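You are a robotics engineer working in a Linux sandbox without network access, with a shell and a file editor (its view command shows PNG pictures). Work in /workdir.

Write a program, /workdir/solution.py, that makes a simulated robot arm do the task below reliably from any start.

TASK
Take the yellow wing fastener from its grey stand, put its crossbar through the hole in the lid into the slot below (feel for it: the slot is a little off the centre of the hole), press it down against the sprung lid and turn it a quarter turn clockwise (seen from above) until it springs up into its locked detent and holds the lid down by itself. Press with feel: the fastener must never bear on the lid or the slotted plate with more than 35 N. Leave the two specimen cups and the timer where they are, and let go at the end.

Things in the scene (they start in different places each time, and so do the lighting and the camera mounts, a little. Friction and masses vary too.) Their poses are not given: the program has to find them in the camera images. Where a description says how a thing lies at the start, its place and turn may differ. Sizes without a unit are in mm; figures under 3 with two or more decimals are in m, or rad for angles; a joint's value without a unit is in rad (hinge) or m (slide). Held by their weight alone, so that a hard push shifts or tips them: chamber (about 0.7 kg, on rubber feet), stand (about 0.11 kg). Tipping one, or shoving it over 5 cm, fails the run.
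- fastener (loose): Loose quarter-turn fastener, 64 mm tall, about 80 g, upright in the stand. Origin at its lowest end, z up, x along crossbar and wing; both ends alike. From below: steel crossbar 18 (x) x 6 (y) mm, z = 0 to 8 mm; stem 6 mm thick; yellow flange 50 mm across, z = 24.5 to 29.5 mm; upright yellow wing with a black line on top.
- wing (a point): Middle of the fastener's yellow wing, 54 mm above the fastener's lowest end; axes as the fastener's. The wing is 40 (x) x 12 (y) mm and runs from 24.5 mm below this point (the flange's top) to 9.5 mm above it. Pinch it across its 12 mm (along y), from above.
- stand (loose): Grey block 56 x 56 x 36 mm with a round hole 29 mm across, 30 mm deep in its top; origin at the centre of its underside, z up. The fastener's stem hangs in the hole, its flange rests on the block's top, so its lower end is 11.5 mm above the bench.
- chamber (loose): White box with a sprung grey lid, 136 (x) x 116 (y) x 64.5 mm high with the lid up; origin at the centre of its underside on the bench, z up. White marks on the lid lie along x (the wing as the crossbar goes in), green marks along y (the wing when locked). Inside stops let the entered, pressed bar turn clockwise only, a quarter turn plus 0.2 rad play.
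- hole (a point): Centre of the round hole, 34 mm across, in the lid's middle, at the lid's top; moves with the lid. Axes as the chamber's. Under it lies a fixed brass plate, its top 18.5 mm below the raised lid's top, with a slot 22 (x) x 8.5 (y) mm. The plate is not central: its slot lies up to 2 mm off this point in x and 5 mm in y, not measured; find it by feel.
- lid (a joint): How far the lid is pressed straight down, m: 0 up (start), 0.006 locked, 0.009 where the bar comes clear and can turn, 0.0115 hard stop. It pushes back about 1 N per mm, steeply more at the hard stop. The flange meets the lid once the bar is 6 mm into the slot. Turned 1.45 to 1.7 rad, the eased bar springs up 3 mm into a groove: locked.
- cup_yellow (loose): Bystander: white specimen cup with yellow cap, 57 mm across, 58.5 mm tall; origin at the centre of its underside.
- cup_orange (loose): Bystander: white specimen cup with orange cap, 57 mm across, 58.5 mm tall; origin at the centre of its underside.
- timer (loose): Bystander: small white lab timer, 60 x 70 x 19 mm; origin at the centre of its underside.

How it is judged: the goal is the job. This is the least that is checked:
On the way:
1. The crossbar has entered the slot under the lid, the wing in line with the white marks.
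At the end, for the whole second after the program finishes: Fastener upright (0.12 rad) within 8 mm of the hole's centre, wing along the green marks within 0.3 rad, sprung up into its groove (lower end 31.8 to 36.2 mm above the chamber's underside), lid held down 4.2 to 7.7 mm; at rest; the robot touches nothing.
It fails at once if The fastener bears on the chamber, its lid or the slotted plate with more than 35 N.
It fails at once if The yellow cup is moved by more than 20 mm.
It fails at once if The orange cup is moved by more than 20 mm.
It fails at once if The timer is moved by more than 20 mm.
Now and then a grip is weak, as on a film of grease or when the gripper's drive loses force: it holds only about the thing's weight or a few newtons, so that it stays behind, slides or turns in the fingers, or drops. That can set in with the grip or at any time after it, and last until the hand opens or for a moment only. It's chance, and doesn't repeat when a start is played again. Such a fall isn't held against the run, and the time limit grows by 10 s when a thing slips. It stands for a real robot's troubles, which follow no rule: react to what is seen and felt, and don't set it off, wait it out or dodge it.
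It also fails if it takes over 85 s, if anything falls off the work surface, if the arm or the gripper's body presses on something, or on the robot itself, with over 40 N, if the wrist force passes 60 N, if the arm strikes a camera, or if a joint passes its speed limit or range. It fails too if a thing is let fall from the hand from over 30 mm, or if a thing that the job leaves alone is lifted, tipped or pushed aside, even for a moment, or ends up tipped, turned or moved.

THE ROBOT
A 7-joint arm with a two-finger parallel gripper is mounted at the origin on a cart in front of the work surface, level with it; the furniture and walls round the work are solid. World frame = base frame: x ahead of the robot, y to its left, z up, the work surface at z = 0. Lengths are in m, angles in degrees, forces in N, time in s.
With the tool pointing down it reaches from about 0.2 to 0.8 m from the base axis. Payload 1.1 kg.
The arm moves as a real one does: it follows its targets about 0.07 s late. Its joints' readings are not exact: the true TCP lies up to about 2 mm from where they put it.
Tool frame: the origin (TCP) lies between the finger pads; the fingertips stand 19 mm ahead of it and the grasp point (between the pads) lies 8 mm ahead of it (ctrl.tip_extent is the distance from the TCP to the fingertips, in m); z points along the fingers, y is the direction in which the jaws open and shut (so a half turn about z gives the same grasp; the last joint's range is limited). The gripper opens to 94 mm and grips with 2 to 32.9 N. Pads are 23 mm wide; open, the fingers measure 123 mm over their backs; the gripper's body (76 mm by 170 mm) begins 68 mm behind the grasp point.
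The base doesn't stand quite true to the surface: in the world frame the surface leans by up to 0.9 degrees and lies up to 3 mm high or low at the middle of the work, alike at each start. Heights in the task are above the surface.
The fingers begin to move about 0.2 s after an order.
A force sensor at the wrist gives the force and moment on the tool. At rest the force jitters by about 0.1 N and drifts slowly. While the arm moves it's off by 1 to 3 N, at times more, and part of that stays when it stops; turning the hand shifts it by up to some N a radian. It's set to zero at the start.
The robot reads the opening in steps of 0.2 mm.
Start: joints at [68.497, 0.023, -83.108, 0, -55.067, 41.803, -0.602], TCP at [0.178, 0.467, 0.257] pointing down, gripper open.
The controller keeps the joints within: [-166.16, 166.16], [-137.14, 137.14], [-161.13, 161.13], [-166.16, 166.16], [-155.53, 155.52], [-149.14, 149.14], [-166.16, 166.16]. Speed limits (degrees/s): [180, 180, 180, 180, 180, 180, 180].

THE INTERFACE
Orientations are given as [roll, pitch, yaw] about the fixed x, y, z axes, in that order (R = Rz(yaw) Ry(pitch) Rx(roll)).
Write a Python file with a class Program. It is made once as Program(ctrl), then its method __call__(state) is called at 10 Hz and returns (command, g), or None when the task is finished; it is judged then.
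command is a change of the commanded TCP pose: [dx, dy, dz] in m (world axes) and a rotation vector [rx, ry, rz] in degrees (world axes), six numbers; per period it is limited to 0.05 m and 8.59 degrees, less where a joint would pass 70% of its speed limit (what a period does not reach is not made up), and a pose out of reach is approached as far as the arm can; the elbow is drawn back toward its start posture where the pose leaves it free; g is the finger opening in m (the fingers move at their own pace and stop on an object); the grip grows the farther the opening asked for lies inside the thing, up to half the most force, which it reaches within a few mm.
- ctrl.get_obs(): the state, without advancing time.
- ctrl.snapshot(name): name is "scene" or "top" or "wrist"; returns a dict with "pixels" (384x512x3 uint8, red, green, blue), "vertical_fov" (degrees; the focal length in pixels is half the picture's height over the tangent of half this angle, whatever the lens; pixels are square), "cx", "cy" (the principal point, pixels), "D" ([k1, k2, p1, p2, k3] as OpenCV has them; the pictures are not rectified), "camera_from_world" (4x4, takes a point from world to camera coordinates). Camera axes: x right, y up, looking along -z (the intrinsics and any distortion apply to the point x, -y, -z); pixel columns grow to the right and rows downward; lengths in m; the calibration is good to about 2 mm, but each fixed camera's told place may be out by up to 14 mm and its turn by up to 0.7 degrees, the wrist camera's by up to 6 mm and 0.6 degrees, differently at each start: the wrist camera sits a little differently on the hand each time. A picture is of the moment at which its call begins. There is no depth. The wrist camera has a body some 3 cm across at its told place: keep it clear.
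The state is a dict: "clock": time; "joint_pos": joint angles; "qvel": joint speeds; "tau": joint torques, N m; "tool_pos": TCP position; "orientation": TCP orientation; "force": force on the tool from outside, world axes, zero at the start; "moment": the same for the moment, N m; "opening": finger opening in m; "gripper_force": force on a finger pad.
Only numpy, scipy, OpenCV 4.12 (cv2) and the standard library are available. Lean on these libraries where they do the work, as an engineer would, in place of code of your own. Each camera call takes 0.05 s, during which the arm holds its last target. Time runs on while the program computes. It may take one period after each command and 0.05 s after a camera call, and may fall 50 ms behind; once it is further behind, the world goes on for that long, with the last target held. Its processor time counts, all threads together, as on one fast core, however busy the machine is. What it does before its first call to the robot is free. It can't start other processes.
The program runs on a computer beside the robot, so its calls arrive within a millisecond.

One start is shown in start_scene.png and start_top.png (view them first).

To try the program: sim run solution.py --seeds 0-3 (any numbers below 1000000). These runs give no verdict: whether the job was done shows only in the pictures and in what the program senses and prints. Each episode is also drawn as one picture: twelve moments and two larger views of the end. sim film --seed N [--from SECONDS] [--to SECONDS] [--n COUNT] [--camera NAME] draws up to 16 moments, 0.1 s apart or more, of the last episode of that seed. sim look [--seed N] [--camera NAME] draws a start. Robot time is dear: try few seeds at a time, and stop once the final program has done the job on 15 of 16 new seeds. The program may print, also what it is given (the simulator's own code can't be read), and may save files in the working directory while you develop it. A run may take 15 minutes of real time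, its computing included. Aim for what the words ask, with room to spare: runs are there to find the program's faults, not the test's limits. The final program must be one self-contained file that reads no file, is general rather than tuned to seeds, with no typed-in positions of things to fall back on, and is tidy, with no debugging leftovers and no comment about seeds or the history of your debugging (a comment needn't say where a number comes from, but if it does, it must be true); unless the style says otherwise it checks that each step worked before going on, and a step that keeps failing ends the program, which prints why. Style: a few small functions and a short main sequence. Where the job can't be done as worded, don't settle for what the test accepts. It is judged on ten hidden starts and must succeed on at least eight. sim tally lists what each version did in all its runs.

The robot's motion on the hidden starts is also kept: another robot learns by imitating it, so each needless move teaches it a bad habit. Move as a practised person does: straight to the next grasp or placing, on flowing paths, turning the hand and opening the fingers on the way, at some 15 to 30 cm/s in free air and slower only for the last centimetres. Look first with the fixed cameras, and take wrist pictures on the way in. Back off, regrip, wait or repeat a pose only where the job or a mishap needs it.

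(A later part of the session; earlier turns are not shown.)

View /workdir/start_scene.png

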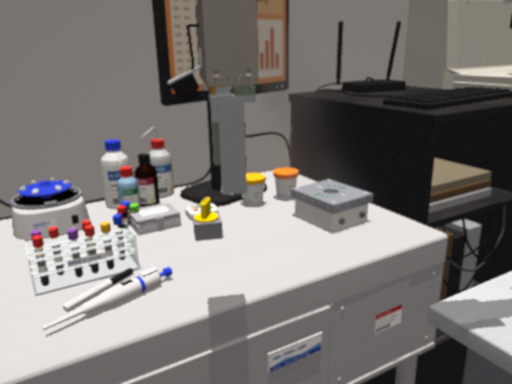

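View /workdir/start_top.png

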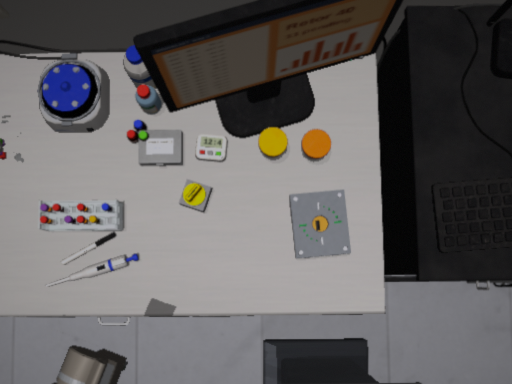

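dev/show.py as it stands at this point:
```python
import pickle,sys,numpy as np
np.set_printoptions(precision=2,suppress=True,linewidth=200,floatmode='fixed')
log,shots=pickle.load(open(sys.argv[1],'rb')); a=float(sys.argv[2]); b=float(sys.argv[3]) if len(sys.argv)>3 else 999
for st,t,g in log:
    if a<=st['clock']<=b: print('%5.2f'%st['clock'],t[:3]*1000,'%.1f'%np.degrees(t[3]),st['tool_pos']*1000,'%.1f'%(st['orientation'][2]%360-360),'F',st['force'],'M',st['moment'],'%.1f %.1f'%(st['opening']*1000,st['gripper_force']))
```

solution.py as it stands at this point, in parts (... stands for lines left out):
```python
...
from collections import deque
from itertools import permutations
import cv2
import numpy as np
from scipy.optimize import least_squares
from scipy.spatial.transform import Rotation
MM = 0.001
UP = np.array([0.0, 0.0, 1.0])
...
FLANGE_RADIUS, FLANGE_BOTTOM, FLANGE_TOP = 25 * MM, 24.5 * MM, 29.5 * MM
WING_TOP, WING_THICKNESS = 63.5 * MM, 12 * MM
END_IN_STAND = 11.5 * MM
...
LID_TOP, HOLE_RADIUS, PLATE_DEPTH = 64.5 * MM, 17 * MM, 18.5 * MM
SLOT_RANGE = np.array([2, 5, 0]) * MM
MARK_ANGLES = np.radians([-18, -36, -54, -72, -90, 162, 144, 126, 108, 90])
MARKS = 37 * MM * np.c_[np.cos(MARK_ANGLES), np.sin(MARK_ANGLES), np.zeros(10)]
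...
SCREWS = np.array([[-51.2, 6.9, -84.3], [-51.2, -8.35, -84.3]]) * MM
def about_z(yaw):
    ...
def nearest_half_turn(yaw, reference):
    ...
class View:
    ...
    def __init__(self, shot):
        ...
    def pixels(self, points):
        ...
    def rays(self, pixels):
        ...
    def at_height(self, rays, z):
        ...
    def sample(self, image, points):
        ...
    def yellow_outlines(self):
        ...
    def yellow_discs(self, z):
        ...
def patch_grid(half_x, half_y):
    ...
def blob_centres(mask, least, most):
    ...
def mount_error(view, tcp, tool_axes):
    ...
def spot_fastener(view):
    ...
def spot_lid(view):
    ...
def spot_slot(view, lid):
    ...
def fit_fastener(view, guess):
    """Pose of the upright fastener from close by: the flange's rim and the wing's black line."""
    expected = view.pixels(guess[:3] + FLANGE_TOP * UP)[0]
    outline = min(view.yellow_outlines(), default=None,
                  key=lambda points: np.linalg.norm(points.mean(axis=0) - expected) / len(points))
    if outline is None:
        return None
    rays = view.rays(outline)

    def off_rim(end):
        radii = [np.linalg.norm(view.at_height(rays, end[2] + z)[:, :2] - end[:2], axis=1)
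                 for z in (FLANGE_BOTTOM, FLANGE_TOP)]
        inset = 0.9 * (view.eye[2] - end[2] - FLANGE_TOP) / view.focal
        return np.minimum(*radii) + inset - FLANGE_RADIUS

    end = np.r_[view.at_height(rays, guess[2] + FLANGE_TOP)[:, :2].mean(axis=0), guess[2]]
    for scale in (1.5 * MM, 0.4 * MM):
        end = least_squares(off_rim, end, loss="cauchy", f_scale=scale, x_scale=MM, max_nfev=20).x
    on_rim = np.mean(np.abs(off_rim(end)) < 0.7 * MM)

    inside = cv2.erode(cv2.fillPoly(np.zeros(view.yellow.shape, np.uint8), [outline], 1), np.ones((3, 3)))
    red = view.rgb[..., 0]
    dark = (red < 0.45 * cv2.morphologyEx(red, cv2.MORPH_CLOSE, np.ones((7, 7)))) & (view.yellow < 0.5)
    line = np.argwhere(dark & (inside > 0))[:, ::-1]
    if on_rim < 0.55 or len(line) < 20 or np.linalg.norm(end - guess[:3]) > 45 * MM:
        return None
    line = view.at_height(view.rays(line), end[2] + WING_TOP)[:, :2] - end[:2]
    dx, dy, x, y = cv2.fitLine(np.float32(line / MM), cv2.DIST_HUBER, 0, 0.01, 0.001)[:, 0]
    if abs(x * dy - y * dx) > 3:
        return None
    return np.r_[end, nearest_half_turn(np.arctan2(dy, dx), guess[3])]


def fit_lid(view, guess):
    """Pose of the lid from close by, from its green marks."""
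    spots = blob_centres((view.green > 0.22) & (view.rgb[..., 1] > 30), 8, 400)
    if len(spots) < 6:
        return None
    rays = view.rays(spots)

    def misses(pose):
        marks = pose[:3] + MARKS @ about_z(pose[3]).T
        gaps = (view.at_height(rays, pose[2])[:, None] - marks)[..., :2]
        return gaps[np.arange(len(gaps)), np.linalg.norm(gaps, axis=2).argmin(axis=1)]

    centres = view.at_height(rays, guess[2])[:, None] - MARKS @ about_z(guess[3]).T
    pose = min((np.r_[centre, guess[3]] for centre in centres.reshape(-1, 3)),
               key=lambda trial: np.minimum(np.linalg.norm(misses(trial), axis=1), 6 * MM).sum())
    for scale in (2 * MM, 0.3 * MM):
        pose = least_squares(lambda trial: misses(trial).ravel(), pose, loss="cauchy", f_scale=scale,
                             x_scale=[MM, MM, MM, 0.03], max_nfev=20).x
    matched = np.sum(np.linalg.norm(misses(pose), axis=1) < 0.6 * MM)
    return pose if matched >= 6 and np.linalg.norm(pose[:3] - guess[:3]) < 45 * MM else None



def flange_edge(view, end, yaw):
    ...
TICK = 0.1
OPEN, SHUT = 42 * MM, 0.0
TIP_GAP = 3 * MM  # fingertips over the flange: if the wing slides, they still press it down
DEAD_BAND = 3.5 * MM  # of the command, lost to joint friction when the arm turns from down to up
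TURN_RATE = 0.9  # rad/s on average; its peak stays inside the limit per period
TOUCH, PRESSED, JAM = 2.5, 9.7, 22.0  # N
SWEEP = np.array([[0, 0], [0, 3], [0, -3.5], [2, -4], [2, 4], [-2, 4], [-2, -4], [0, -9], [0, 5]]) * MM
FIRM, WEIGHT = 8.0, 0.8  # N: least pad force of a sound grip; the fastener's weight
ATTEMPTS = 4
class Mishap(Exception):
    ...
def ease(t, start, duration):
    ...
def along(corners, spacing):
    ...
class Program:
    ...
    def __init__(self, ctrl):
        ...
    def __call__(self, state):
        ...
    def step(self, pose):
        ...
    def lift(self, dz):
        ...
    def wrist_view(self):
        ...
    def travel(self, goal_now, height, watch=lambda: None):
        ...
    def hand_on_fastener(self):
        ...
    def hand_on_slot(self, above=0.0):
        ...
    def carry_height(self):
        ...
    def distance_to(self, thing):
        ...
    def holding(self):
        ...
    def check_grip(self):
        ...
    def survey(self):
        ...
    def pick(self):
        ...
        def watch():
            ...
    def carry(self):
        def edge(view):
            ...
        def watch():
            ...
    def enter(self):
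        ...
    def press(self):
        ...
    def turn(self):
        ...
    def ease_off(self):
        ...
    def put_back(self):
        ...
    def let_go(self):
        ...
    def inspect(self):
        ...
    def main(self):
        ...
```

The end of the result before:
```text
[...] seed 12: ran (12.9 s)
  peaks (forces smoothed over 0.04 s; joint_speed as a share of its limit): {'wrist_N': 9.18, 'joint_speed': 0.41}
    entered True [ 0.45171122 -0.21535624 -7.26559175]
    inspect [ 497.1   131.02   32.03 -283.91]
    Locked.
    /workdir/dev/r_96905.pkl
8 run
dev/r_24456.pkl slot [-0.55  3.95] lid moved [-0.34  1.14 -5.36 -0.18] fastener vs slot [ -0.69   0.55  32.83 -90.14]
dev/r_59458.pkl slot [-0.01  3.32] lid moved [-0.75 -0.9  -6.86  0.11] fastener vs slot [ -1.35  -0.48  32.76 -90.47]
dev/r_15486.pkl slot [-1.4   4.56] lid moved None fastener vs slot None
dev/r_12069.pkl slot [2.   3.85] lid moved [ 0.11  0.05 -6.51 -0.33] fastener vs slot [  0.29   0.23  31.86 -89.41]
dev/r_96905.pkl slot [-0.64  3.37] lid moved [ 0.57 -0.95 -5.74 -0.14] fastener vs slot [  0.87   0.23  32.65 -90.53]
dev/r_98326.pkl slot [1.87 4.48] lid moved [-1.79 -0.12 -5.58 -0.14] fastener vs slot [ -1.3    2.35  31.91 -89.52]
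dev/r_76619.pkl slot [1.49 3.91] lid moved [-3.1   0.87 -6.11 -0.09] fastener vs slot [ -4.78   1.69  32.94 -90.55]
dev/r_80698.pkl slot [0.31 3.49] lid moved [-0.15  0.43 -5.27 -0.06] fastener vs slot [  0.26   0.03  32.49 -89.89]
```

```bash
cd /workdir; python3 dev/show.py dev/r_15486.pkl 7.5 12.5; echo ...; python3 dev/show.py dev/r_15486.pkl 12.5 18 | awk 'NR%2';echo; python3 dev/show.py dev/r_15486.pkl 24.5 26.5; cat > dev/shots.py <<'E'
import pickle,sys,cv2,numpy as np
log,shots=pickle.load(open(sys.argv[1],'rb'))
ims=[cv2.putText(s['pixels'][:,:,::-1].copy(),'%.1f'%st['clock'],(5,20),0,.6,(0,0,255),2) for n,st,s in shots if n=='wrist'][:9]
ims+=[ims[0]*0]*(-len(ims)%3)
cv2.imwrite('dev/m.png',np.vstack([np.hstack(ims[i:i+3]) for i in range(0,len(ims),3)]))
E
python3 dev/shots.py dev/r_15486.pkl
```

View /workdir/dev/m.png

```text
 7.55 [558.84  40.25  96.29] -199.2 [559.18  39.02  97.23] -199.3 F [-1.75  0.29  6.49] M [ 0.01  0.31 -0.00] 11.9 16.4
 7.65 [559.03  40.82  96.42] -199.2 [559.19  39.01  97.23] -199.3 F [-1.66  0.25  6.49] M [ 0.00  0.32 -0.00] 11.9 16.4
 7.75 [559.23  41.39  96.57] -199.2 [559.19  39.00  97.23] -199.3 F [-1.62  0.23  6.56] M [ 0.01  0.31 -0.01] 11.9 16.4
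 7.85 [559.43  41.95  96.70] -199.2 [559.19  39.00  97.23] -199.3 F [-1.65  0.33  6.44] M [0.00 0.31 0.00] 11.9 16.4
 7.95 [559.23  41.39  96.89] -199.2 [559.20  38.99  97.22] -199.4 F [-1.90  0.46  7.30] M [0.00 0.33 0.00] 11.9 16.4
 8.05 [559.03  40.82  97.26] -199.2 [559.20  39.01  97.12] -199.4 F [-1.88  0.22 10.41] M [ 0.00  0.34 -0.01] 11.9 16.4
 8.15 [558.84  40.25  97.63] -199.2 [559.21  39.02  97.13] -199.4 F [-1.87  0.16 10.43] M [0.02 0.34 0.00] 11.9 16.4
 8.25 [558.64  39.69  98.01] -199.2 [559.22  39.03  97.13] -199.4 F [-1.87  0.21 10.39] M [-0.01  0.35  0.01] 11.9 16.4
 8.35 [558.44  39.12  98.37] -199.2 [559.20  39.01  97.12] -199.4 F [-1.76  0.28 10.34] M [ 0.01  0.34 -0.00] 11.9 16.4
 8.45 [558.24  38.55  98.75] -199.2 [559.22  39.01  97.15] -199.3 F [-1.98  0.18 10.42] M [ 0.00  0.34 -0.01] 11.9 16.4
 8.55 [558.05  37.99  99.12] -199.2 [559.21  39.00  97.12] -199.3 F [-1.86  0.25 10.36] M [ 0.01  0.34 -0.01] 11.9 16.4
 8.65 [557.85  37.42  99.47] -199.2 [559.18  39.01  97.14] -199.2 F [-1.39  0.33 10.06] M [ 0.03  0.23 -0.01] 11.9 16.4
 8.75 [557.65  36.85  99.82] -199.2 [559.17  39.03  97.14] -199.1 F [-1.44  0.42  9.98] M [ 0.03  0.23 -0.00] 11.9 16.4
 8.85 [557.45  36.29 100.17] -199.2 [559.18  39.03  97.13] -199.1 F [-1.60  0.29 10.12] M [0.03 0.23 0.00] 11.9 16.4
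 8.95 [557.37  35.76 100.51] -199.2 [559.15  39.02  97.16] -199.0 F [-0.96  0.33  9.88] M [ 0.05  0.11 -0.00] 11.9 16.4
 9.05 [557.87  35.43 100.85] -199.2 [559.13  39.02  97.13] -199.0 F [-1.07  0.45  9.83] M [ 0.06  0.11 -0.00] 11.9 16.4
 9.15 [558.38  35.10 101.18] -199.2 [559.10  38.83  97.14] -199.0 F [-0.29  1.80  9.64] M [ 0.46 -0.01 -0.01] 11.9 16.4
 9.25 [558.88  34.77 101.51] -199.2 [559.05  38.48  97.17] -199.0 F [0.13 2.10 9.71] M [ 0.47 -0.13 -0.02] 11.9 16.4
 9.35 [559.16  35.10 101.84] -199.2 [558.95  38.10  97.19] -199.0 F [0.66 2.42 9.76] M [ 0.50 -0.22  0.01] 11.9 16.4
 9.45 [559.35  35.67 102.12] -199.2 [558.87  37.90  97.23] -199.0 F [0.95 2.30 8.84] M [ 0.42 -0.29 -0.01] 11.9 16.4
 9.55 [559.55  36.23 102.21] -199.2 [558.73  37.83  97.28] -199.0 F [0.83 0.81 5.72] M [ 0.10 -0.28 -0.00] 11.9 16.4
 9.65 [559.75  36.80 102.19] -199.2 [558.44  37.78  97.32] -199.0 F [0.91 0.43 3.72] M [ 0.01 -0.21  0.01] 11.9 16.4
 9.75 [559.75  36.80 101.49] -199.2 [557.77  37.75  97.57] -199.0 F [-0.86  0.82 -0.26] M [ 0.01  0.03 -0.00] 11.9 16.4
 9.85 [559.75  36.80 100.79] -199.2 [558.63  37.82  98.61] -199.1 F [-0.44  0.27  0.17] M [ 0.01 -0.01  0.00] 11.9 16.4
 9.95 [559.75  36.80 100.09] -199.2 [558.96  37.82  99.34] -199.1 F [-1.07  0.28  0.13] M [ 0.00  0.02 -0.00] 11.9 16.4
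10.05 [559.75  36.80  99.39] -199.2 [559.19  37.83  99.61] -199.1 F [-0.83  0.40 -0.26] M [0.02 0.00 0.00] 11.9 16.4
10.15 [559.75  36.80  98.69] -199.2 [559.22  37.83  99.64] -199.1 F [-0.89  0.58 -0.14] M [ 0.00  0.01 -0.01] 11.9 16.4
10.25 [559.75  36.80  97.99] -199.2 [559.22  37.82  99.64] -199.1 F [-0.91  0.40 -0.11] M [ 0.01  0.00 -0.01] 11.9 16.4
10.35 [559.75  36.80  97.29] -199.2 [559.53  37.64  99.64] -199.2 F [-0.51  0.34 -0.37] M [-0.01  0.01 -0.01] 11.9 16.4
10.45 [559.75  36.80  96.59] -199.2 [559.97  37.08  99.64] -199.2 F [-0.61  0.84 -0.55] M [-0.01  0.01  0.00] 11.9 16.4
10.55 [559.75  36.80  95.89] -199.2 [560.33  36.96  99.65] -199.2 F [-0.33  0.71 -0.62] M [ 0.01  0.01 -0.00] 11.9 16.4
10.65 [559.75  36.80  95.19] -199.2 [560.63  36.98  99.65] -199.2 F [-0.62  0.54 -0.46] M [-0.00  0.01 -0.01] 11.9 16.4
10.75 [559.75  36.80  94.49] -199.2 [560.91  36.99  99.65] -199.3 F [-0.39  0.35 -0.60] M [ 0.00  0.01 -0.00] 11.9 16.4
10.85 [559.75  36.80  93.79] -199.2 [561.51  37.03  99.35] -199.3 F [-0.49  0.08 -0.80] M [ 0.01  0.01 -0.00] 11.9 16.4
10.95 [559.75  36.80  93.09] -199.2 [561.95  37.05  98.19] -199.3 F [ 0.07 -0.01 -0.37] M [ 0.01 -0.00 -0.00] 11.9 16.4
11.05 [559.95  37.37  93.32] -199.2 [561.74  37.04  97.18] -199.3 F [-1.79 -0.15  8.17] M [ 0.00  0.35 -0.00] 11.9 16.4
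11.15 [560.14  37.93  93.56] -199.2 [561.73  37.06  97.19] -199.3 F [-1.80  0.07  8.09] M [-0.00  0.35  0.00] 11.9 16.4
11.25 [560.34  38.50  93.79] -199.2 [561.75  37.03  97.20] -199.3 F [-1.75 -0.27  8.10] M [-0.00  0.35  0.01] 11.9 16.4
11.35 [560.54  39.07  94.03] -199.2 [561.74  37.05  97.19] -199.4 F [-1.63 -0.06  8.20] M [-0.01  0.34 -0.01] 11.9 16.4
11.45 [560.74  39.63  94.26] -199.2 [561.76  37.05  97.19] -199.4 F [-1.53 -0.21  8.03] M [-0.01  0.32  0.01] 11.9 16.4
11.55 [560.94  40.20  94.78] -199.2 [561.77  37.06  97.08] -199.5 F [-1.83 -0.17 12.87] M [-0.01  0.37  0.00] 11.9 16.4
11.65 [561.13  40.77  95.32] -199.2 [561.80  37.05  97.09] -199.5 F [-1.69 -0.28 13.06] M [-0.01  0.38  0.01] 11.9 16.4
11.75 [561.33  41.33  95.83] -199.2 [561.78  37.03  97.10] -199.6 F [-1.12 -0.28 12.79] M [-0.00  0.30  0.01] 11.9 16.4
11.85 [561.53  41.90  96.29] -199.2 [561.77  37.05  97.12] -199.7 F [-1.19 -0.13 11.91] M [-0.01  0.23  0.02] 11.9 16.4
11.95 [561.42  42.32  96.58] -199.2 [561.77  37.03  97.17] -199.7 F [-0.70  0.06  8.99] M [0.00 0.15 0.00] 11.9 16.4
12.05 [560.85  42.52  96.92] -199.2 [561.82  37.03  97.15] -199.8 F [-0.65  0.09  9.80] M [0.00 0.18 0.01] 11.9 16.4
12.15 [560.29  42.71  97.25] -199.2 [561.82  37.04  97.16] -199.8 F [-0.61 -0.05  9.74] M [-0.00  0.15  0.02] 11.9 16.4
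12.25 [559.72  42.91  97.58] -199.2 [561.82  37.05  97.16] -199.8 F [-0.67 -0.08  9.68] M [0.00 0.16 0.02] 11.9 16.4
12.35 [559.16  43.11  97.92] -199.2 [561.83  37.03  97.15] -199.9 F [-0.48 -0.11  9.78] M [0.00 0.15 0.00] 11.9 16.4
12.45 [558.59  43.31  98.25] -199.2 [561.82  37.04  97.15] -199.9 F [-0.59 -0.03  9.79] M [0.01 0.15 0.00] 11.9 16.4
...
12.55 [558.02  43.50  98.56] -199.2 [561.85  37.37  97.16] -199.9 F [-0.30 -1.94  9.38] M [-0.44  0.04  0.01] 11.9 16.4
12.75 [557.53  42.58  98.78] -199.2 [561.79  37.82  97.27] -199.9 F [ 0.25 -0.79  3.21] M [-0.17 -0.07  0.00] 11.9 16.4
12.95 [557.33  42.01  97.97] -199.2 [559.17  39.50  97.37] -199.7 F [-0.10  0.01  0.91] M [-0.03 -0.06 -0.01] 11.9 16.4
13.15 [557.33  42.01  96.57] -199.2 [557.40  41.59  97.38] -199.4 F [-0.14  0.26  0.78] M [-0.05 -0.01  0.00] 11.9 16.4
13.35 [557.33  42.01  95.17] -199.2 [556.96  42.35  97.08] -199.3 F [0.19 0.48 1.66] M [ 0.02 -0.10 -0.01] 11.9 16.4
13.55 [556.94  40.88  95.17] -199.2 [557.08  42.40  96.67] -199.2 F [-0.69 -0.05  5.07] M [-0.06  0.12  0.00] 11.9 16.4
13.75 [556.54  39.74  95.29] -199.2 [556.97  42.38  96.66] -199.1 F [-0.34 -0.06  4.59] M [-0.03  0.04 -0.01] 11.9 16.4
13.95 [556.15  38.61  95.36] -199.2 [556.80  42.40  96.68] -199.0 F [0.48 0.31 4.85] M [ 0.01 -0.12 -0.01] 11.9 16.4
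14.15 [555.75  37.48  95.44] -199.2 [556.65  42.37  96.74] -198.9 F [1.18 0.31 4.89] M [ 0.04 -0.29 -0.01] 11.9 16.4
14.35 [555.35  36.34  95.51] -199.2 [556.45  41.44  96.78] -198.9 F [1.05 7.30 4.70] M [ 1.49 -0.30 -0.02] 11.9 16.5
14.55 [555.27  35.16  95.62] -199.2 [556.11  40.11  96.82] -198.9 F [1.34 6.13 5.00] M [ 1.47 -0.33 -0.01] 11.9 16.5
14.75 [555.33  33.97  95.75] -199.2 [555.97  38.97  96.81] -198.9 F [0.60 7.22 5.37] M [ 1.52 -0.13 -0.01] 11.9 16.5
14.95 [555.38  32.77  95.93] -199.2 [555.94  37.81  96.79] -198.9 F [0.18 7.03 5.73] M [ 1.52  0.01 -0.00] 11.9 16.5
15.15 [555.44  31.57  96.07] -199.2 [555.96  36.60  96.78] -198.9 F [-0.38  6.91  5.44] M [ 1.50  0.05 -0.00] 11.9 16.5
15.35 [555.56  30.86  96.15] -199.2 [556.01  35.37  96.80] -198.9 F [-0.50  6.95  4.89] M [ 1.48  0.09 -0.01] 11.9 16.5
15.55 [555.96  32.00  96.25] -199.2 [556.03  34.84  96.81] -198.9 F [-0.54  6.77  5.08] M [ 1.45  0.10 -0.02] 11.9 16.5
15.75 [556.35  33.13  96.35] -199.2 [556.04  34.85  96.81] -198.9 F [-0.43  6.62  5.01] M [ 1.46  0.09 -0.01] 11.9 16.5
15.95 [556.75  34.26  96.47] -199.2 [556.02  34.83  96.79] -199.0 F [-0.32  6.60  5.07] M [ 1.44  0.09 -0.01] 11.9 16.5
16.15 [557.14  35.39  96.57] -199.2 [556.03  34.83  96.80] -199.1 F [-0.46  6.63  5.04] M [ 1.44  0.08 -0.01] 11.9 16.5
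16.35 [557.54  36.53  96.65] -199.2 [556.00  34.83  96.81] -199.2 F [0.35 6.60 4.94] M [ 1.42 -0.04 -0.00] 11.9 16.5
16.55 [557.93  37.66  96.70] -199.2 [555.97  34.83  96.83] -199.3 F [0.71 6.40 4.64] M [ 1.41 -0.14 -0.00] 11.9 16.5
16.75 [558.33  38.79  96.73] -199.2 [555.93  34.91  96.83] -199.4 F [0.97 5.08 4.44] M [ 1.10 -0.26  0.00] 11.9 16.5
16.95 [558.52  39.36  95.95] -199.2 [555.93  36.26  97.16] -199.4 F [-0.84 -0.08  2.85] M [-0.11  0.13  0.00] 11.9 16.4
17.15 [558.92  40.49  95.92] -199.2 [557.30  38.18  96.81] -199.3 F [-1.45 -2.83  4.43] M [-0.59  0.32  0.02] 11.9 16.4
17.35 [559.31  41.63  96.06] -199.2 [557.62  38.68  96.63] -199.3 F [-3.18 -6.14  5.55] M [-1.34  0.66  0.04] 11.9 16.5
17.55 [559.71  42.76  96.18] -199.2 [557.86  39.26  96.64] -199.3 F [-2.38 -6.05  4.98] M [-1.33  0.60  0.03] 11.9 16.5
17.75 [561.40  43.44  97.80] -199.2 [558.31  40.48  96.64] -199.3 F [-2.07 -6.14  5.04] M [-1.34  0.56  0.02] 11.9 16.5
17.95 [562.90  43.56 109.11] -199.2 [560.47  41.93  98.42] -199.2 F [-0.43  0.46 -0.58] M [ 0.03 -0.02  0.01] 11.9 16.4

24.50 [551.93 276.25  60.52] -185.3 [552.00 276.68  61.97] -185.3 F [-0.48  0.77  0.30] M [0.00 0.02 0.00] 42.0 0.0
24.60 [551.93 276.25  60.52] -185.3 [552.28 276.78  61.37] -185.3 F [-0.17  0.23  0.33] M [ 0.02  0.00 -0.00] 42.0 0.0
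24.70 [551.93 276.25  60.52] -185.3 [552.34 276.81  61.37] -185.3 F [-0.65  0.06  0.17] M [ 0.02  0.01 -0.00] 42.0 0.0
24.80 [551.93 276.25  60.52] -185.3 [552.37 276.81  61.36] -185.3 F [-0.57  0.06  0.20] M [0.01 0.02 0.01] 29.3 0.0
24.90 [551.93 276.25  64.02] -185.3 [552.43 276.84  61.45] -185.3 F [-1.38 -0.27  1.92] M [-0.11  0.09 -0.03] 11.9 16.4
25.05 [553.27 276.92  66.84] -185.3 [552.53 276.84  61.45] -185.3 F [ 0.06 -0.17  1.79] M [-0.08 -0.09  0.01] 11.9 16.4
25.15 [554.26 277.41  74.86] -185.3 [551.83 276.52  61.43] -185.3 F [ 0.29 -0.15  1.49] M [ 0.03 -0.13  0.03] 11.9 16.4
25.25 [554.62 277.59  86.86] -185.3 [550.53 275.91  63.60] -185.3 F [-0.20 -0.63 -1.12] M [ 0.00  0.03 -0.00] 11.9 16.4
25.35 [551.93 276.25  80.55] -185.3 [551.55 276.40  73.05] -185.3 F [-2.06 -1.03 -1.07] M [ 0.00  0.02 -0.00] 12.1 4.6
25.45 [551.93 276.25  78.05] -185.3 [554.04 277.62  84.06] -185.3 F [-1.73 -0.05 -0.15] M [-0.01  0.06 -0.00] 11.9 16.5
25.55 [551.93 276.25  75.55] -185.3 [554.87 278.02  84.40] -185.3 F [-0.83  0.20 -0.16] M [ 0.01 -0.00 -0.01] 11.9 16.4
25.65 [551.93 276.25  73.05] -185.3 [553.68 277.45  81.96] -185.3 F [-0.38  0.29 -0.06] M [ 0.01  0.00 -0.01] 11.9 16.4
25.75 [551.93 276.25  70.55] -185.3 [552.71 276.96  79.82] -185.3 F [-0.23  0.60 -0.02] M [ 0.00  0.01 -0.01] 11.9 16.5
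25.85 [551.93 276.25  68.05] -185.3 [552.75 276.97  77.52] -185.3 F [-0.43  0.38 -0.14] M [-0.01  0.02 -0.01] 11.9 16.5
25.95 [551.93 276.25  65.55] -185.3 [552.58 276.91  73.55] -185.3 F [-0.00  0.90 -0.21] M [ 0.01  0.02 -0.00] 11.9 16.5
26.05 [551.93 276.25  63.05] -185.3 [552.20 276.70  69.48] -185.3 F [-0.76 -0.24 -0.59] M [ 0.01  0.01 -0.00] 11.9 16.4
26.15 [551.93 276.25  60.55] -185.3 [552.07 276.65  66.10] -185.3 F [-0.49  0.40 -0.02] M [ 0.01  0.01 -0.01] 11.9 16.5
26.25 [551.93 276.25  60.55] -185.3 [552.33 276.78  64.25] -185.3 F [-3.35  0.03 14.12] M [-0.26  0.50 -0.01] 11.9 16.5
26.35 [551.93 276.25  60.55] -185.3 [552.70 276.92  64.26] -185.3 F [-2.58 -1.20 11.69] M [-0.47  0.43 -0.01] 11.9 16.5
26.45 [551.93 276.25  60.55] -185.3 [552.73 276.94  64.27] -185.3 F [-2.79 -1.32 11.75] M [-0.46  0.44 -0.02] 11.9 16.5
```

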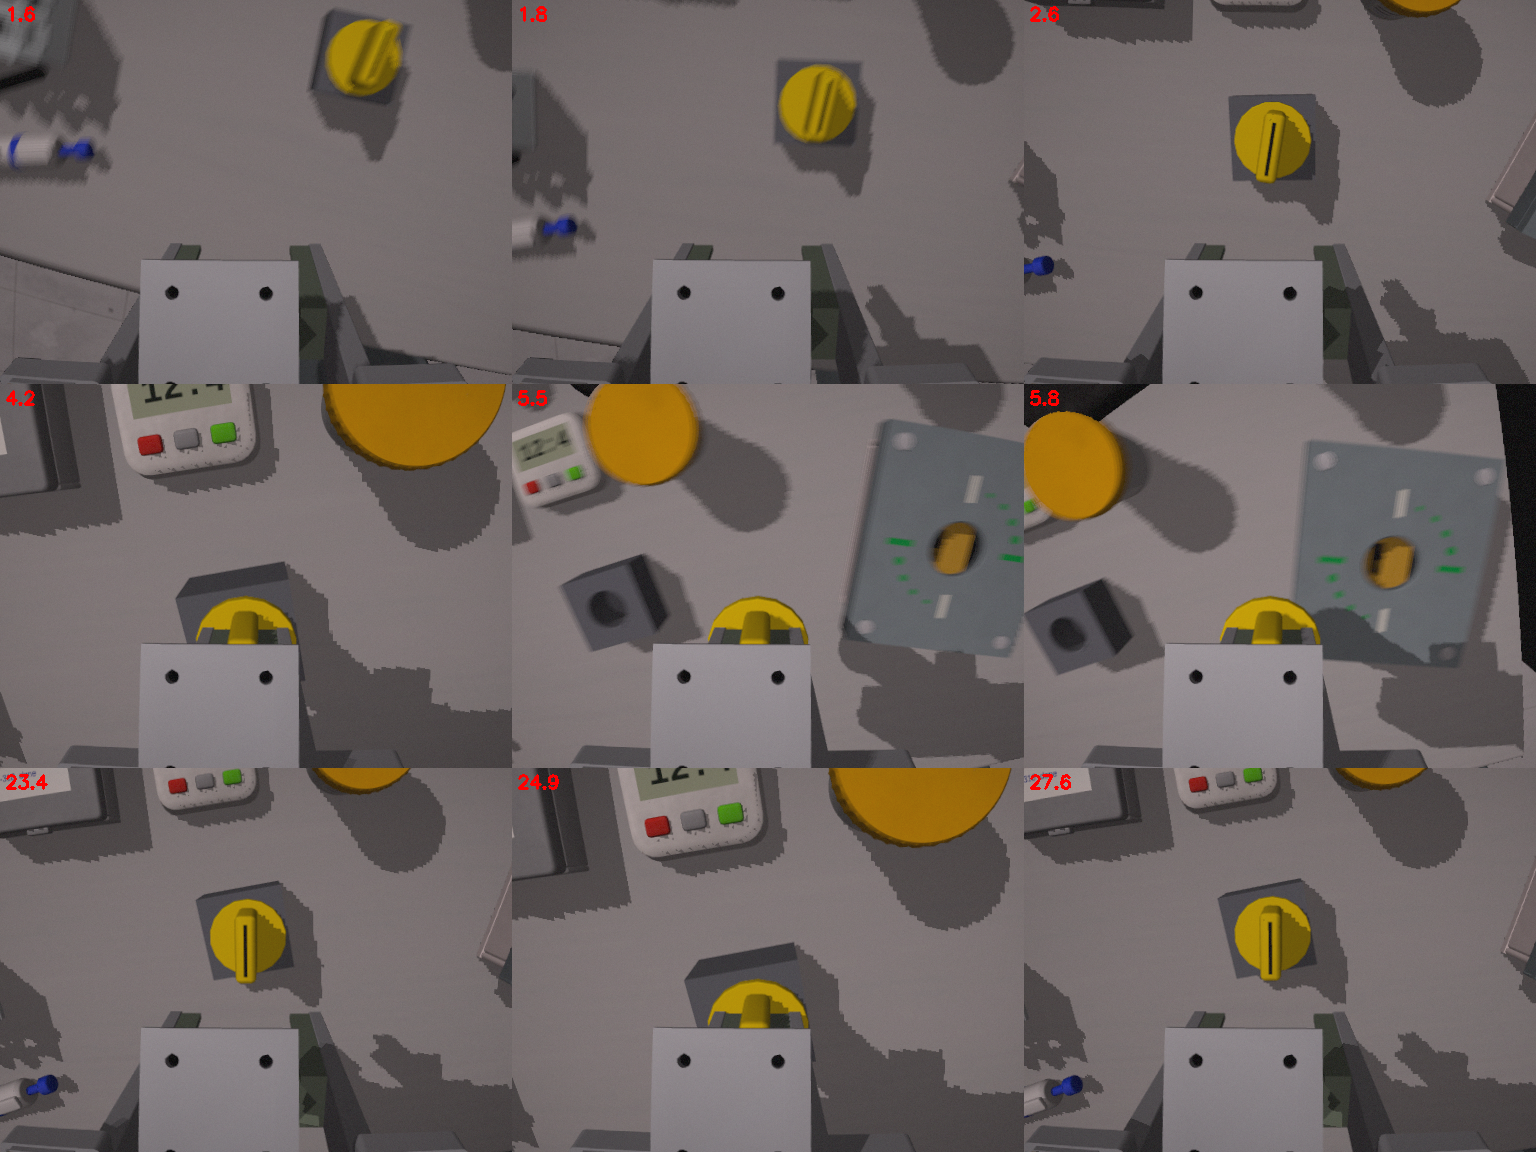

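```bash
cd /workdir; python3 dev/show.py dev/r_15486.pkl 29 29.7; python3 dev/show.py dev/r_15486.pkl 6.2 7.5; cat > dev/blur.py <<'E'
import sys,pickle,os; sys.path.insert(0,'.')
import numpy as np, solution
from solution import *
src=open('solution.py').read().replace("    if on_rim < 0.55","    print('   rim',(end*1e3).round(2),round(on_rim,2),len(line))\n    if on_rim < 0.55").replace("    return pose if matched","    print('   matched',matched,len(spots))\n    return pose if matched")
exec(src)
np.set_printoptions(precision=2,suppress=True,linewidth=160)
def ax(st): return Rotation.from_euler('xyz',st['orientation'],degrees=True).as_matrix()
S=[1e3,1e3,1e3,57.3]
for f in sys.argv[1:]:
    log,shots=pickle.load(open(f,'rb')); top=View(shots[0][2]); L=spot_lid(top); F=spot_fastener(top); print(f,L*S,F*S)
    for n,st,s in shots[1:7]:
        if n!='wrist': continue
        v=View(s); v.eye=v.eye+ax(st)@mount_error(v,st['tool_pos'],ax(st))
        near=np.linalg.norm(st['tool_pos'][:2]-L[:2])<.13
        if st['opening']<.02 and not near: continue
        r=fit_lid(v,L) if near else fit_fastener(v,F)
        print(round(st['clock'],2),'L' if near else 'F',None if r is None else r*S,'qvel',st['qvel'].round(0))
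E
python3 dev/blur.py dev/r_15486.pkl dev/r_98326.pkl dev/r_76619.pkl; python3 dev/show.py dev/r_98326.pkl 5.7 9;echo; python3 dev/show.py dev/r_76619.pkl 6 13
```

```text
29.00 [552.03 274.68  60.48] -185.8 [552.46 275.25  61.32] -185.8 F [-0.32  0.03  0.47] M [ 0.01  0.00 -0.01] 29.3 0.0
29.10 [552.03 274.68  63.98] -185.8 [552.53 275.29  61.42] -185.8 F [-1.19 -0.17  1.97] M [-0.10  0.13 -0.03] 11.9 16.4
29.25 [553.37 275.35  66.80] -185.8 [552.57 275.32  61.39] -185.8 F [0.16 0.01 2.24] M [-0.06 -0.08  0.01] 11.9 16.4
29.35 [552.03 274.68  64.30] -185.8 [551.73 274.92  61.32] -185.8 F [-0.09  0.45 -0.02] M [ 0.02 -0.02  0.01] 12.1 3.0
29.45 [552.03 274.68  61.80] -185.8 [551.11 274.63  61.46] -185.8 F [-0.33  0.18  0.26] M [ 0.02 -0.00  0.00] 12.1 2.5
29.55 [552.03 274.68  59.30] -185.8 [551.21 274.66  61.47] -185.8 F [-0.68 -0.20  0.73] M [-0.03  0.04 -0.00] 12.1 2.5
29.65 [552.03 274.68  59.30] -185.8 [552.10 275.10  61.45] -185.8 F [-0.64  0.11  0.37] M [-0.03  0.05 -0.01] 12.1 2.5
 6.25 [558.17  39.17 118.89] -199.2 [556.81  45.11 133.93] -198.9 F [-0.33 -0.47 -1.20] M [-0.02  0.03 -0.01] 11.9 16.4
 6.35 [558.29  39.15 111.35] -199.2 [557.94  39.87 128.91] -199.2 F [-0.14 -1.25 -0.80] M [-0.02  0.00 -0.01] 11.9 16.4
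 6.45 [558.36  39.13 105.57] -199.2 [558.46  38.97 120.26] -199.3 F [-0.88  0.03 -0.85] M [ 0.01  0.02 -0.01] 11.9 16.4
 6.55 [558.40  39.13 102.70] -199.2 [558.10  38.95 111.38] -199.3 F [-0.47  0.69 -0.66] M [ 0.01  0.02 -0.01] 11.9 16.4
 6.65 [558.42  39.13 102.51] -199.2 [557.94  38.95 105.43] -199.3 F [-0.45  0.92 -0.82] M [ 0.01  0.01 -0.01] 11.9 16.4
 6.75 [558.42  39.13 101.21] -199.2 [558.09  38.94 103.21] -199.3 F [-0.53  0.49 -0.81] M [0.00 0.01 0.00] 11.9 16.4
 6.85 [558.42  39.13  99.91] -199.2 [558.66  38.97 103.09] -199.3 F [-0.38  0.61 -0.90] M [ 0.01  0.01 -0.00] 11.9 16.4
 6.95 [558.42  39.13  98.61] -199.2 [559.09  39.00 102.20] -199.3 F [ 0.18  0.44 -0.78] M [0.01 0.00 0.00] 11.9 16.4
 7.05 [558.42  39.13  97.31] -199.2 [558.66  38.98 100.44] -199.3 F [-0.57  0.73 -0.48] M [ 0.00  0.01 -0.00] 11.9 16.4
 7.15 [558.42  39.13  96.01] -199.2 [558.58  38.98  98.94] -199.3 F [-0.43  0.56 -0.29] M [ 0.01  0.01 -0.01] 11.9 16.4
 7.25 [558.42  39.13  94.71] -199.2 [558.62  38.97  97.63] -199.3 F [-0.29  0.61 -0.37] M [0.01 0.01 0.00] 11.9 16.4
 7.35 [558.44  39.12  96.01] -199.2 [558.76  38.99  97.26] -199.3 F [-1.67  0.47  5.51] M [ 0.00  0.29 -0.00] 11.9 16.4
 7.45 [558.64  39.69  96.15] -199.2 [559.19  39.01  97.25] -199.3 F [-1.65  0.39  6.52] M [-0.00  0.30 -0.00] 11.9 16.4
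dev/r_15486.pkl [541.35  37.11  64.5  -18.82] [535.17 277.05  11.5   -3.81]
   rim [555.08 276.03  12.43] 0.84 0
1.55 F None qvel [-24.  21.  12.   0.   9.  -0.  22.]
   rim [555.28 276.65  12.8 ] 0.96 0
1.8 F None qvel [-18.  20.  13.   0.   8.   2.  19.]
   rim [553.38 277.46   9.2 ] 0.89 132
2.65 F [553.38 277.46   9.2   -4.64] qvel [-0.  0. -1. -0. -0. -0. -1.]
   matched 8 9
5.55 L [557.89  34.45  65.24 -19.3 ] qvel [-24. -13. -14.  -0.  -4.  -6.  -9.]
   matched 8 9
5.8 L [558.29  34.35  64.58 -19.22] qvel [-24.  -2.  -3.  -0.  -1.  -1.  -9.]
dev/r_98326.pkl [502.74 104.65  64.5   10.87] [511.55 429.59  11.5   10.3 ]
   rim [499.76 424.75   7.52] 0.91 57
1.25 F [499.76 424.75   7.52  12.35] qvel [-21.  28.  19.   0.  12.   3.  26.]
   rim [498.96 424.94   7.38] 0.92 73
1.5 F [498.96 424.94   7.38  12.36] qvel [-15.  21.  14.  -0.   9.   2.  19.]
   matched 10 10
4.6 L [491.58  98.48  64.31  11.16] qvel [-25. -16. -17.  -0.  -5.  -6. -24.]
   matched 6 7
4.85 L [491.47  98.27  63.89  11.28] qvel [-22. -11. -11.   0.  -4.  -4. -22.]
   matched 9 11
13.1 L [489.66  98.19  58.2   11.12] qvel [ 0.  0. -0. -0.  0. -0.  1.]
dev/r_76619.pkl [536.3   96.26  64.5   11.31] [549.03 313.78  11.5  -15.89]
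   rim [549.4  319.49   9.26] 0.91 95
1.55 F [549.4  319.49   9.26 -15.39] qvel [-22.  23.  15.   0.  10.   1.  32.]
   rim [549.23 320.16   9.13] 0.93 123
1.8 F [549.23 320.16   9.13 -15.49] qvel [-15.  23.  18.   0.   9.   4.  27.]
   matched 10 11
4.5 L [537.07 103.22  64.57  11.56] qvel [-22. -15. -17.   0.  -5.  -7. -53.]
   matched 7 10
4.75 L [537.27 103.03  64.2   11.59] qvel [-20. -11. -12.   0.  -4.  -5. -46.]
   matched 9 10
12.4 L [534.14 103.92  58.1   11.52] qvel [ 0. -0. -0.  0. -0.  0.  1.]
 5.70 [492.41 103.02 100.59] -168.7 [492.19 102.76 103.88] -168.8 F [-0.32 -1.25 -1.84] M [ 0.02  0.03 -0.01] 11.9 16.4
 5.80 [492.41 103.02  99.29] -168.7 [492.60 102.83 102.50] -168.8 F [-0.11 -0.68 -1.43] M [ 0.01  0.01 -0.01] 11.9 16.4
 5.90 [492.41 103.02  97.99] -168.7 [492.89 102.90 101.37] -168.8 F [-0.35 -0.41 -1.51] M [ 0.02  0.01 -0.01] 11.9 16.4
 6.00 [492.41 103.02  96.69] -168.7 [492.86 102.89  99.93] -168.8 F [-0.48 -0.34 -1.28] M [ 0.01  0.02 -0.01] 11.9 16.4
 6.10 [492.41 103.02  95.39] -168.7 [492.77 102.86  98.43] -168.8 F [-0.36 -0.33 -1.34] M [ 0.01  0.00 -0.02] 11.9 16.4
 6.20 [492.41 103.02  94.09] -168.7 [492.75 102.87  97.05] -168.8 F [-0.53 -0.15 -1.84] M [ 0.01  0.01 -0.01] 11.9 16.4
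 6.30 [492.42 103.01  95.39] -168.7 [492.77 102.88  95.81] -168.8 F [-0.76 -0.71  2.23] M [-0.00  0.12 -0.02] 11.9 16.4
 6.40 [492.30 103.60  95.37] -168.7 [492.84 102.88  95.71] -168.8 F [-1.43 -0.78  3.57] M [-0.02  0.26 -0.02] 11.9 16.4
 6.50 [492.18 104.19  95.35] -168.7 [492.83 102.88  95.71] -168.8 F [-1.38 -0.81  3.67] M [-0.02  0.25 -0.03] 11.9 16.4
 6.60 [492.06 104.78  95.33] -168.7 [492.83 102.87  95.70] -168.8 F [-1.50 -0.91  3.64] M [-0.03  0.26 -0.02] 11.9 16.4
 6.70 [491.95 105.37  95.31] -168.7 [492.84 102.88  95.71] -168.9 F [-1.30 -0.92  3.58] M [-0.02  0.24 -0.01] 11.9 16.4
 6.80 [491.95 105.37  94.61] -168.7 [492.71 103.57  95.63] -168.9 F [-0.18 -0.62 -1.29] M [ 0.04 -0.02 -0.02] 11.9 16.4
 6.90 [491.95 105.37  93.91] -168.7 [492.55 104.71  95.64] -168.8 F [-0.52 -0.66 -1.25] M [ 0.01  0.03 -0.02] 11.9 16.4
 7.00 [491.95 105.37  93.21] -168.7 [492.56 105.30  95.41] -168.8 F [-0.96 -0.73 -1.25] M [ 0.02  0.01 -0.02] 11.9 16.4
 7.10 [491.95 105.37  92.51] -168.7 [492.14 105.52  94.86] -168.7 F [-0.49 -0.88 -1.54] M [ 0.01  0.01 -0.01] 11.9 16.4
 7.20 [491.95 105.37  91.81] -168.7 [491.97 105.63  94.35] -168.7 F [-0.17 -0.99 -1.53] M [ 0.02  0.01 -0.01] 11.9 16.4
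 7.30 [491.95 105.37  91.11] -168.7 [491.94 105.70  93.25] -168.7 F [-0.50 -0.59 -1.57] M [ 0.02  0.01 -0.02] 11.9 16.4
 7.40 [491.95 105.37  90.41] -168.7 [491.95 105.73  92.34] -168.7 F [-0.48 -0.80 -1.29] M [ 0.01  0.02 -0.02] 11.9 16.4
 7.50 [491.95 105.37  89.71] -168.7 [492.02 105.73  91.60] -168.7 F [-0.66 -0.78 -1.61] M [ 0.01  0.00 -0.02] 11.9 16.4
 7.60 [491.95 105.37  89.01] -168.7 [492.07 105.75  90.90] -168.7 F [-0.63 -0.46 -1.31] M [ 0.01  0.01 -0.01] 11.9 16.4
 7.70 [491.95 105.37  87.51] -168.7 [492.10 105.76  90.22] -168.7 F [-0.49 -0.51 -1.25] M [ 0.01  0.01 -0.01] 11.9 16.4
 7.80 [491.95 105.37  86.01] -168.7 [492.19 105.77  89.38] -168.7 F [-0.58 -0.38 -0.51] M [-0.02  0.05 -0.01] 11.9 16.4
 7.90 [491.95 105.37  84.51] -168.7 [492.24 105.78  88.08] -168.7 F [-0.87 -0.30  0.67] M [-0.05  0.12 -0.02] 11.9 16.4
 8.00 [491.95 105.37  83.01] -168.7 [492.30 105.79  86.73] -168.7 F [-1.15 -0.47  2.16] M [-0.08  0.18 -0.01] 11.9 16.4
 8.10 [491.95 105.37  81.51] -168.7 [492.43 105.81  85.38] -168.7 F [-1.51 -1.06  3.45] M [-0.09  0.22 -0.01] 11.9 16.4
 8.20 [491.95 105.37  80.81] -168.7 [492.46 105.82  83.96] -168.7 F [-1.67 -0.95  4.82] M [-0.12  0.28 -0.02] 11.9 16.4
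 8.30 [491.95 105.37  80.11] -168.7 [492.47 105.83  82.82] -168.7 F [-1.94 -0.75  5.97] M [-0.12  0.31 -0.01] 11.9 16.4
 8.40 [491.95 105.37  79.41] -168.7 [492.48 105.83  82.29] -168.7 F [-2.48 -0.65  6.35] M [-0.13  0.36 -0.02] 11.9 16.4
 8.50 [491.95 105.37  78.71] -168.7 [492.46 105.83  81.74] -168.7 F [-2.82 -0.71  7.23] M [-0.13  0.40 -0.03] 11.9 16.4
 8.60 [491.95 105.37  78.01] -168.7 [492.46 105.81  81.16] -168.7 F [-2.95 -0.57  7.76] M [-0.15  0.43 -0.03] 11.9 16.4
 8.70 [491.95 105.37  77.31] -168.7 [492.63 105.86  80.63] -168.7 F [-2.69 -0.44  8.19] M [-0.16  0.41 -0.01] 11.9 16.4
 8.80 [491.95 105.37  77.31] -169.3 [492.75 105.87  80.10] -168.7 F [-2.67 -0.61  9.00] M [-0.17  0.45 -0.01] 11.9 16.4
 8.90 [491.95 105.37  77.82] -171.0 [492.95 105.90  79.74] -169.0 F [-1.41 -0.56  8.94] M [-0.18  0.40  0.00] 11.9 16.4
 9.00 [491.95 105.37  79.06] -173.9 [493.33 105.97  79.79] -170.0 F [-0.93 -0.86  8.41] M [-0.20  0.25  0.02] 11.9 16.4

 6.00 [537.95 107.16  95.69] -168.4 [538.22 107.31  98.77] -168.4 F [-0.05  0.73 -0.66] M [-0.00 -0.00 -0.00] 11.9 16.4
 6.10 [537.95 107.16  94.39] -168.4 [538.22 107.23  97.37] -168.5 F [-0.58  0.61 -0.46] M [0.00 0.01 0.01] 11.9 16.4
 6.20 [537.95 107.16  95.69] -168.4 [538.53 107.28  96.82] -168.5 F [-1.06  0.71  4.61] M [-0.03  0.21  0.00] 11.9 16.4
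 6.30 [537.95 107.16  94.99] -168.4 [538.51 107.44  95.83] -168.5 F [-0.83  4.16 -0.44] M [0.74 0.11 0.01] 11.9 16.4
 6.40 [537.95 107.16  94.29] -168.4 [538.51 107.41  95.83] -168.5 F [-0.67  4.15 -0.53] M [0.72 0.11 0.00] 11.9 16.4
 6.50 [537.95 107.16  93.59] -168.4 [538.52 107.42  95.84] -168.5 F [-0.66  4.18 -0.45] M [0.72 0.11 0.01] 11.9 16.4
 6.60 [537.95 107.16  92.89] -168.4 [538.28 107.38  95.35] -168.5 F [-0.24  4.33  0.18] M [0.78 0.02 0.01] 11.9 16.4
 6.70 [537.95 107.16  92.19] -168.4 [538.27 107.41  94.12] -168.5 F [-0.29  4.79 -0.53] M [0.83 0.04 0.01] 11.9 16.4
 6.80 [537.95 107.16  91.49] -168.4 [538.27 107.40  93.31] -168.5 F [-0.41  4.80 -0.15] M [0.87 0.05 0.01] 11.9 16.4
 6.90 [537.95 107.16  90.79] -168.4 [538.28 107.41  92.68] -168.5 F [-0.19  4.85 -0.08] M [0.88 0.02 0.02] 11.9 16.4
 7.00 [537.95 107.16  90.09] -168.4 [538.26 107.40  92.02] -168.5 F [-0.03  5.18 -0.10] M [0.88 0.04 0.01] 11.9 16.4
 7.10 [537.95 107.16  89.39] -168.4 [538.26 107.42  91.34] -168.5 F [-0.31  5.61 -0.30] M [0.90 0.03 0.03] 11.9 16.4
 7.20 [537.95 107.16  88.69] -168.4 [538.26 107.40  90.78] -168.5 F [-0.68  5.26  0.75] M [0.90 0.07 0.01] 11.9 16.4
 7.30 [537.95 107.16  87.19] -168.4 [538.26 107.42  90.19] -168.5 F [-0.42  5.25  0.90] M [0.91 0.13 0.02] 11.9 16.4
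 7.40 [537.95 107.16  85.69] -168.4 [538.28 107.41  89.36] -168.5 F [-1.54  4.98  2.11] M [0.91 0.20 0.01] 11.9 16.4
 7.50 [537.95 107.16  84.19] -168.4 [538.29 107.42  87.97] -168.5 F [-1.29  5.63  4.55] M [0.88 0.28 0.01] 11.9 16.4
 7.60 [537.95 107.16  82.69] -168.4 [538.28 107.44  86.55] -168.5 F [-1.65  5.50  5.53] M [0.86 0.37 0.01] 11.9 16.4
 7.70 [537.95 107.16  81.99] -168.4 [538.28 107.41  85.17] -168.5 F [-2.10  5.58  6.55] M [ 0.83  0.44 -0.02] 11.9 16.4
 7.80 [537.95 107.16  81.29] -168.4 [538.30 107.43  84.18] -168.5 F [-2.13  5.59  7.81] M [ 0.82  0.48 -0.01] 11.9 16.4
 7.90 [537.95 107.16  80.59] -168.4 [538.29 107.42  83.67] -168.5 F [-2.47  5.34  7.89] M [ 0.80  0.54 -0.01] 11.9 16.4
 8.00 [537.95 107.16  79.89] -168.4 [538.32 107.43  83.14] -168.5 F [-2.65  5.30  8.84] M [ 0.79  0.58 -0.03] 11.9 16.4
 8.10 [537.95 107.16  79.89] -169.0 [538.35 107.44  82.60] -168.5 F [-3.05  5.23  9.58] M [ 0.78  0.61 -0.03] 11.9 16.4
 8.20 [537.95 107.16  80.40] -170.7 [538.42 107.46  82.24] -168.5 F [-2.70  4.51  9.58] M [ 0.76  0.60 -0.02] 11.9 16.4
 8.30 [537.95 107.16  81.64] -173.6 [538.63 107.41  82.21] -169.6 F [-1.14  3.85  8.19] M [0.49 0.41 0.03] 11.9 16.4
 8.40 [537.95 107.16  82.88] -177.5 [538.80 107.39  82.26] -171.7 F [-0.04  2.49  7.53] M [0.21 0.18 0.05] 11.9 16.4
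 8.50 [537.95 107.16  83.39] -182.3 [538.87 107.37  82.28] -175.0 F [-0.18  2.37  7.10] M [0.08 0.02 0.06] 11.9 16.4
 8.60 [537.95 107.16  83.39] -187.9 [538.87 107.34  82.28] -179.2 F [0.27 1.27 8.77] M [-0.07 -0.03  0.06] 11.9 16.4
 8.70 [537.95 107.16  83.39] -194.2 [538.87 107.30  82.27] -184.3 F [1.21 1.05 7.55] M [-0.23 -0.05  0.06] 11.9 16.4
 8.80 [537.95 107.16  83.39] -201.0 [538.90 107.32  82.29] -190.2 F [0.61 2.10 8.14] M [-0.25 -0.09  0.05] 11.9 16.4
 8.90 [537.95 107.16  83.39] -208.1 [538.89 107.31  82.28] -196.6 F [1.91 1.83 6.99] M [-0.26 -0.10  0.07] 11.9 16.4
 9.00 [537.95 107.16  83.39] -215.4 [538.89 107.30  82.28] -203.6 F [1.33 0.49 7.67] M [-0.28 -0.12  0.06] 11.9 16.4
 9.10 [537.95 107.16  83.39] -222.6 [538.88 107.32  82.26] -210.7 F [0.86 0.28 8.12] M [-0.30 -0.13  0.06] 11.9 16.4
 9.20 [537.95 107.16  83.39] -229.6 [538.88 107.30  82.26] -217.9 F [0.70 1.00 6.91] M [-0.30 -0.13  0.06] 11.9 16.4
 9.30 [537.95 107.16  83.39] -236.1 [538.91 107.30  82.28] -225.0 F [1.57 1.65 8.13] M [-0.32 -0.14  0.05] 11.9 16.4
 9.40 [537.95 107.16  83.39] -242.1 [538.89 107.31  82.29] -231.8 F [2.56 1.16 7.77] M [-0.30 -0.12  0.05] 11.9 16.4
 9.50 [537.95 107.16  83.39] -247.3 [538.92 107.30  82.30] -238.1 F [0.22 2.99 8.13] M [-0.31 -0.12  0.04] 11.9 16.4
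 9.60 [537.95 107.16  83.39] -251.6 [538.91 107.30  82.29] -243.8 F [1.87 1.88 9.38] M [-0.29 -0.13  0.05] 11.9 16.4
 9.70 [537.95 107.16  83.39] -254.9 [538.92 107.29  82.30] -248.7 F [1.04 0.59 8.78] M [-0.31 -0.12  0.04] 11.9 16.4
 9.80 [537.95 107.16  83.39] -257.2 [538.92 107.29  82.31] -252.6 F [2.09 0.77 9.43] M [-0.31 -0.12  0.04] 11.9 16.4
 9.90 [537.95 107.16  83.39] -258.3 [538.92 107.30  82.30] -255.5 F [2.14 0.93 8.71] M [-0.30 -0.11  0.04] 11.9 16.4
10.00 [537.95 107.16  83.39] -258.4 [538.92 107.30  82.30] -257.4 F [1.76 0.93 8.42] M [-0.31 -0.12  0.03] 11.9 16.4
10.10 [537.95 107.16  84.69] -258.4 [538.91 107.31  82.29] -258.1 F [1.34 1.21 8.72] M [-0.31 -0.11  0.02] 11.9 16.4
10.20 [537.95 107.16  85.99] -258.4 [538.92 107.28  82.31] -258.2 F [1.43 1.39 8.65] M [-0.23 -0.10  0.02] 11.9 16.4
10.30 [537.95 107.16  87.29] -258.4 [538.89 107.25  82.33] -258.3 F [2.20 2.37 8.27] M [-0.05 -0.27  0.03] 11.9 16.4
10.40 [537.95 107.16  88.59] -258.4 [538.49 107.19  82.31] -258.3 F [2.09 2.92 8.32] M [-0.00 -0.25  0.02] 11.9 16.4
10.50 [537.95 107.16  89.89] -258.4 [538.06 107.10  82.31] -258.3 F [2.02 2.75 8.00] M [-0.01 -0.26  0.00] 11.9 16.4
10.60 [537.95 107.16  91.19] -258.4 [537.62 107.02  82.33] -258.3 F [2.41 2.76 8.40] M [-0.02 -0.28  0.00] 11.9 16.4
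10.70 [537.95 107.16  91.99] -258.4 [537.53 107.01  83.12] -258.3 F [1.38 2.58 7.55] M [-0.04 -0.12 -0.00] 11.9 16.4
10.80 [537.95 107.16  92.79] -258.4 [537.53 107.00  84.21] -258.3 F [1.99 2.46 6.42] M [-0.03 -0.19  0.01] 11.9 16.4
10.90 [537.95 107.16  93.59] -258.4 [537.50 106.99  84.83] -258.3 F [2.10 2.17 5.42] M [-0.03 -0.22  0.02] 11.9 16.4
11.00 [537.95 107.16  92.09] -258.4 [537.23 106.94  85.24] -258.3 F [2.63 2.60 2.95] M [-0.01 -0.31  0.01] 11.9 16.4
11.10 [537.95 107.16  92.09] -258.4 [536.39 106.77  85.43] -258.3 F [ 3.13  2.42 -3.09] M [-0.06 -0.50  0.03] 11.9 16.4
11.20 [537.95 107.16  92.09] -258.4 [535.00 106.50  85.61] -258.4 F [ 1.54  2.34 -6.79] M [-0.17 -0.31  0.04] 11.9 16.4
11.30 [539.42 107.46  94.49] -258.4 [535.67 106.65  88.82] -258.4 F [0.99 2.42 0.49] M [ 0.02 -0.02 -0.00] 24.6 0.0
11.40 [540.50 107.67 101.34] -258.4 [537.88 107.05  92.33] -258.4 F [ 0.90  1.77 -0.60] M [ 0.03 -0.00  0.01] 39.2 0.0
11.50 [540.89 107.75 111.58] -258.4 [539.40 107.35  96.83] -258.4 F [ 1.30  1.82 -0.63] M [ 0.03 -0.00 -0.01] 41.6 0.0
11.60 [540.50 107.67 123.67] -258.4 [540.42 107.55 105.16] -258.4 F [1.26 2.47 0.46] M [ 0.01  0.01 -0.00] 42.0 0.0
11.70 [539.00 109.26 135.75] -258.4 [540.95 107.65 116.77] -258.4 F [ 0.44  1.55 -0.07] M [ 0.01  0.00 -0.01] 42.0 0.0
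11.80 [536.38 113.94 145.99] -258.4 [540.63 107.58 129.55] -258.5 F [0.74 0.93 0.80] M [ 0.02 -0.01 -0.00] 42.0 0.0
11.90 [534.79 120.84 152.84] -258.4 [539.24 108.73 141.39] -258.7 F [0.42 1.23 0.69] M [-0.01 -0.01 -0.01] 42.0 0.0
12.00 [533.14 127.97 155.24] -258.4 [536.91 114.40 150.61] -258.7 F [0.92 2.59 0.16] M [ 0.01 -0.00 -0.02] 42.0 0.0
12.10 [531.84 133.56 155.24] -258.4 [535.25 122.46 155.76] -258.6 F [ 1.13  2.89 -0.22] M [ 0.03 -0.01 -0.01] 42.0 0.0
12.20 [531.23 136.22 155.24] -258.4 [533.25 129.93 156.71] -258.5 F [0.34 2.20 0.25] M [0.03 0.01 0.00] 42.0 0.0
12.30 [531.20 136.33 155.24] -258.4 [531.87 135.08 156.69] -258.4 F [0.44 2.38 0.38] M [ 0.03  0.01 -0.01] 42.0 0.0
12.40 [531.20 136.33 155.24] -258.4 [531.34 137.07 156.68] -258.4 F [1.01 1.79 0.21] M [0.02 0.01 0.00] 42.0 0.0
```

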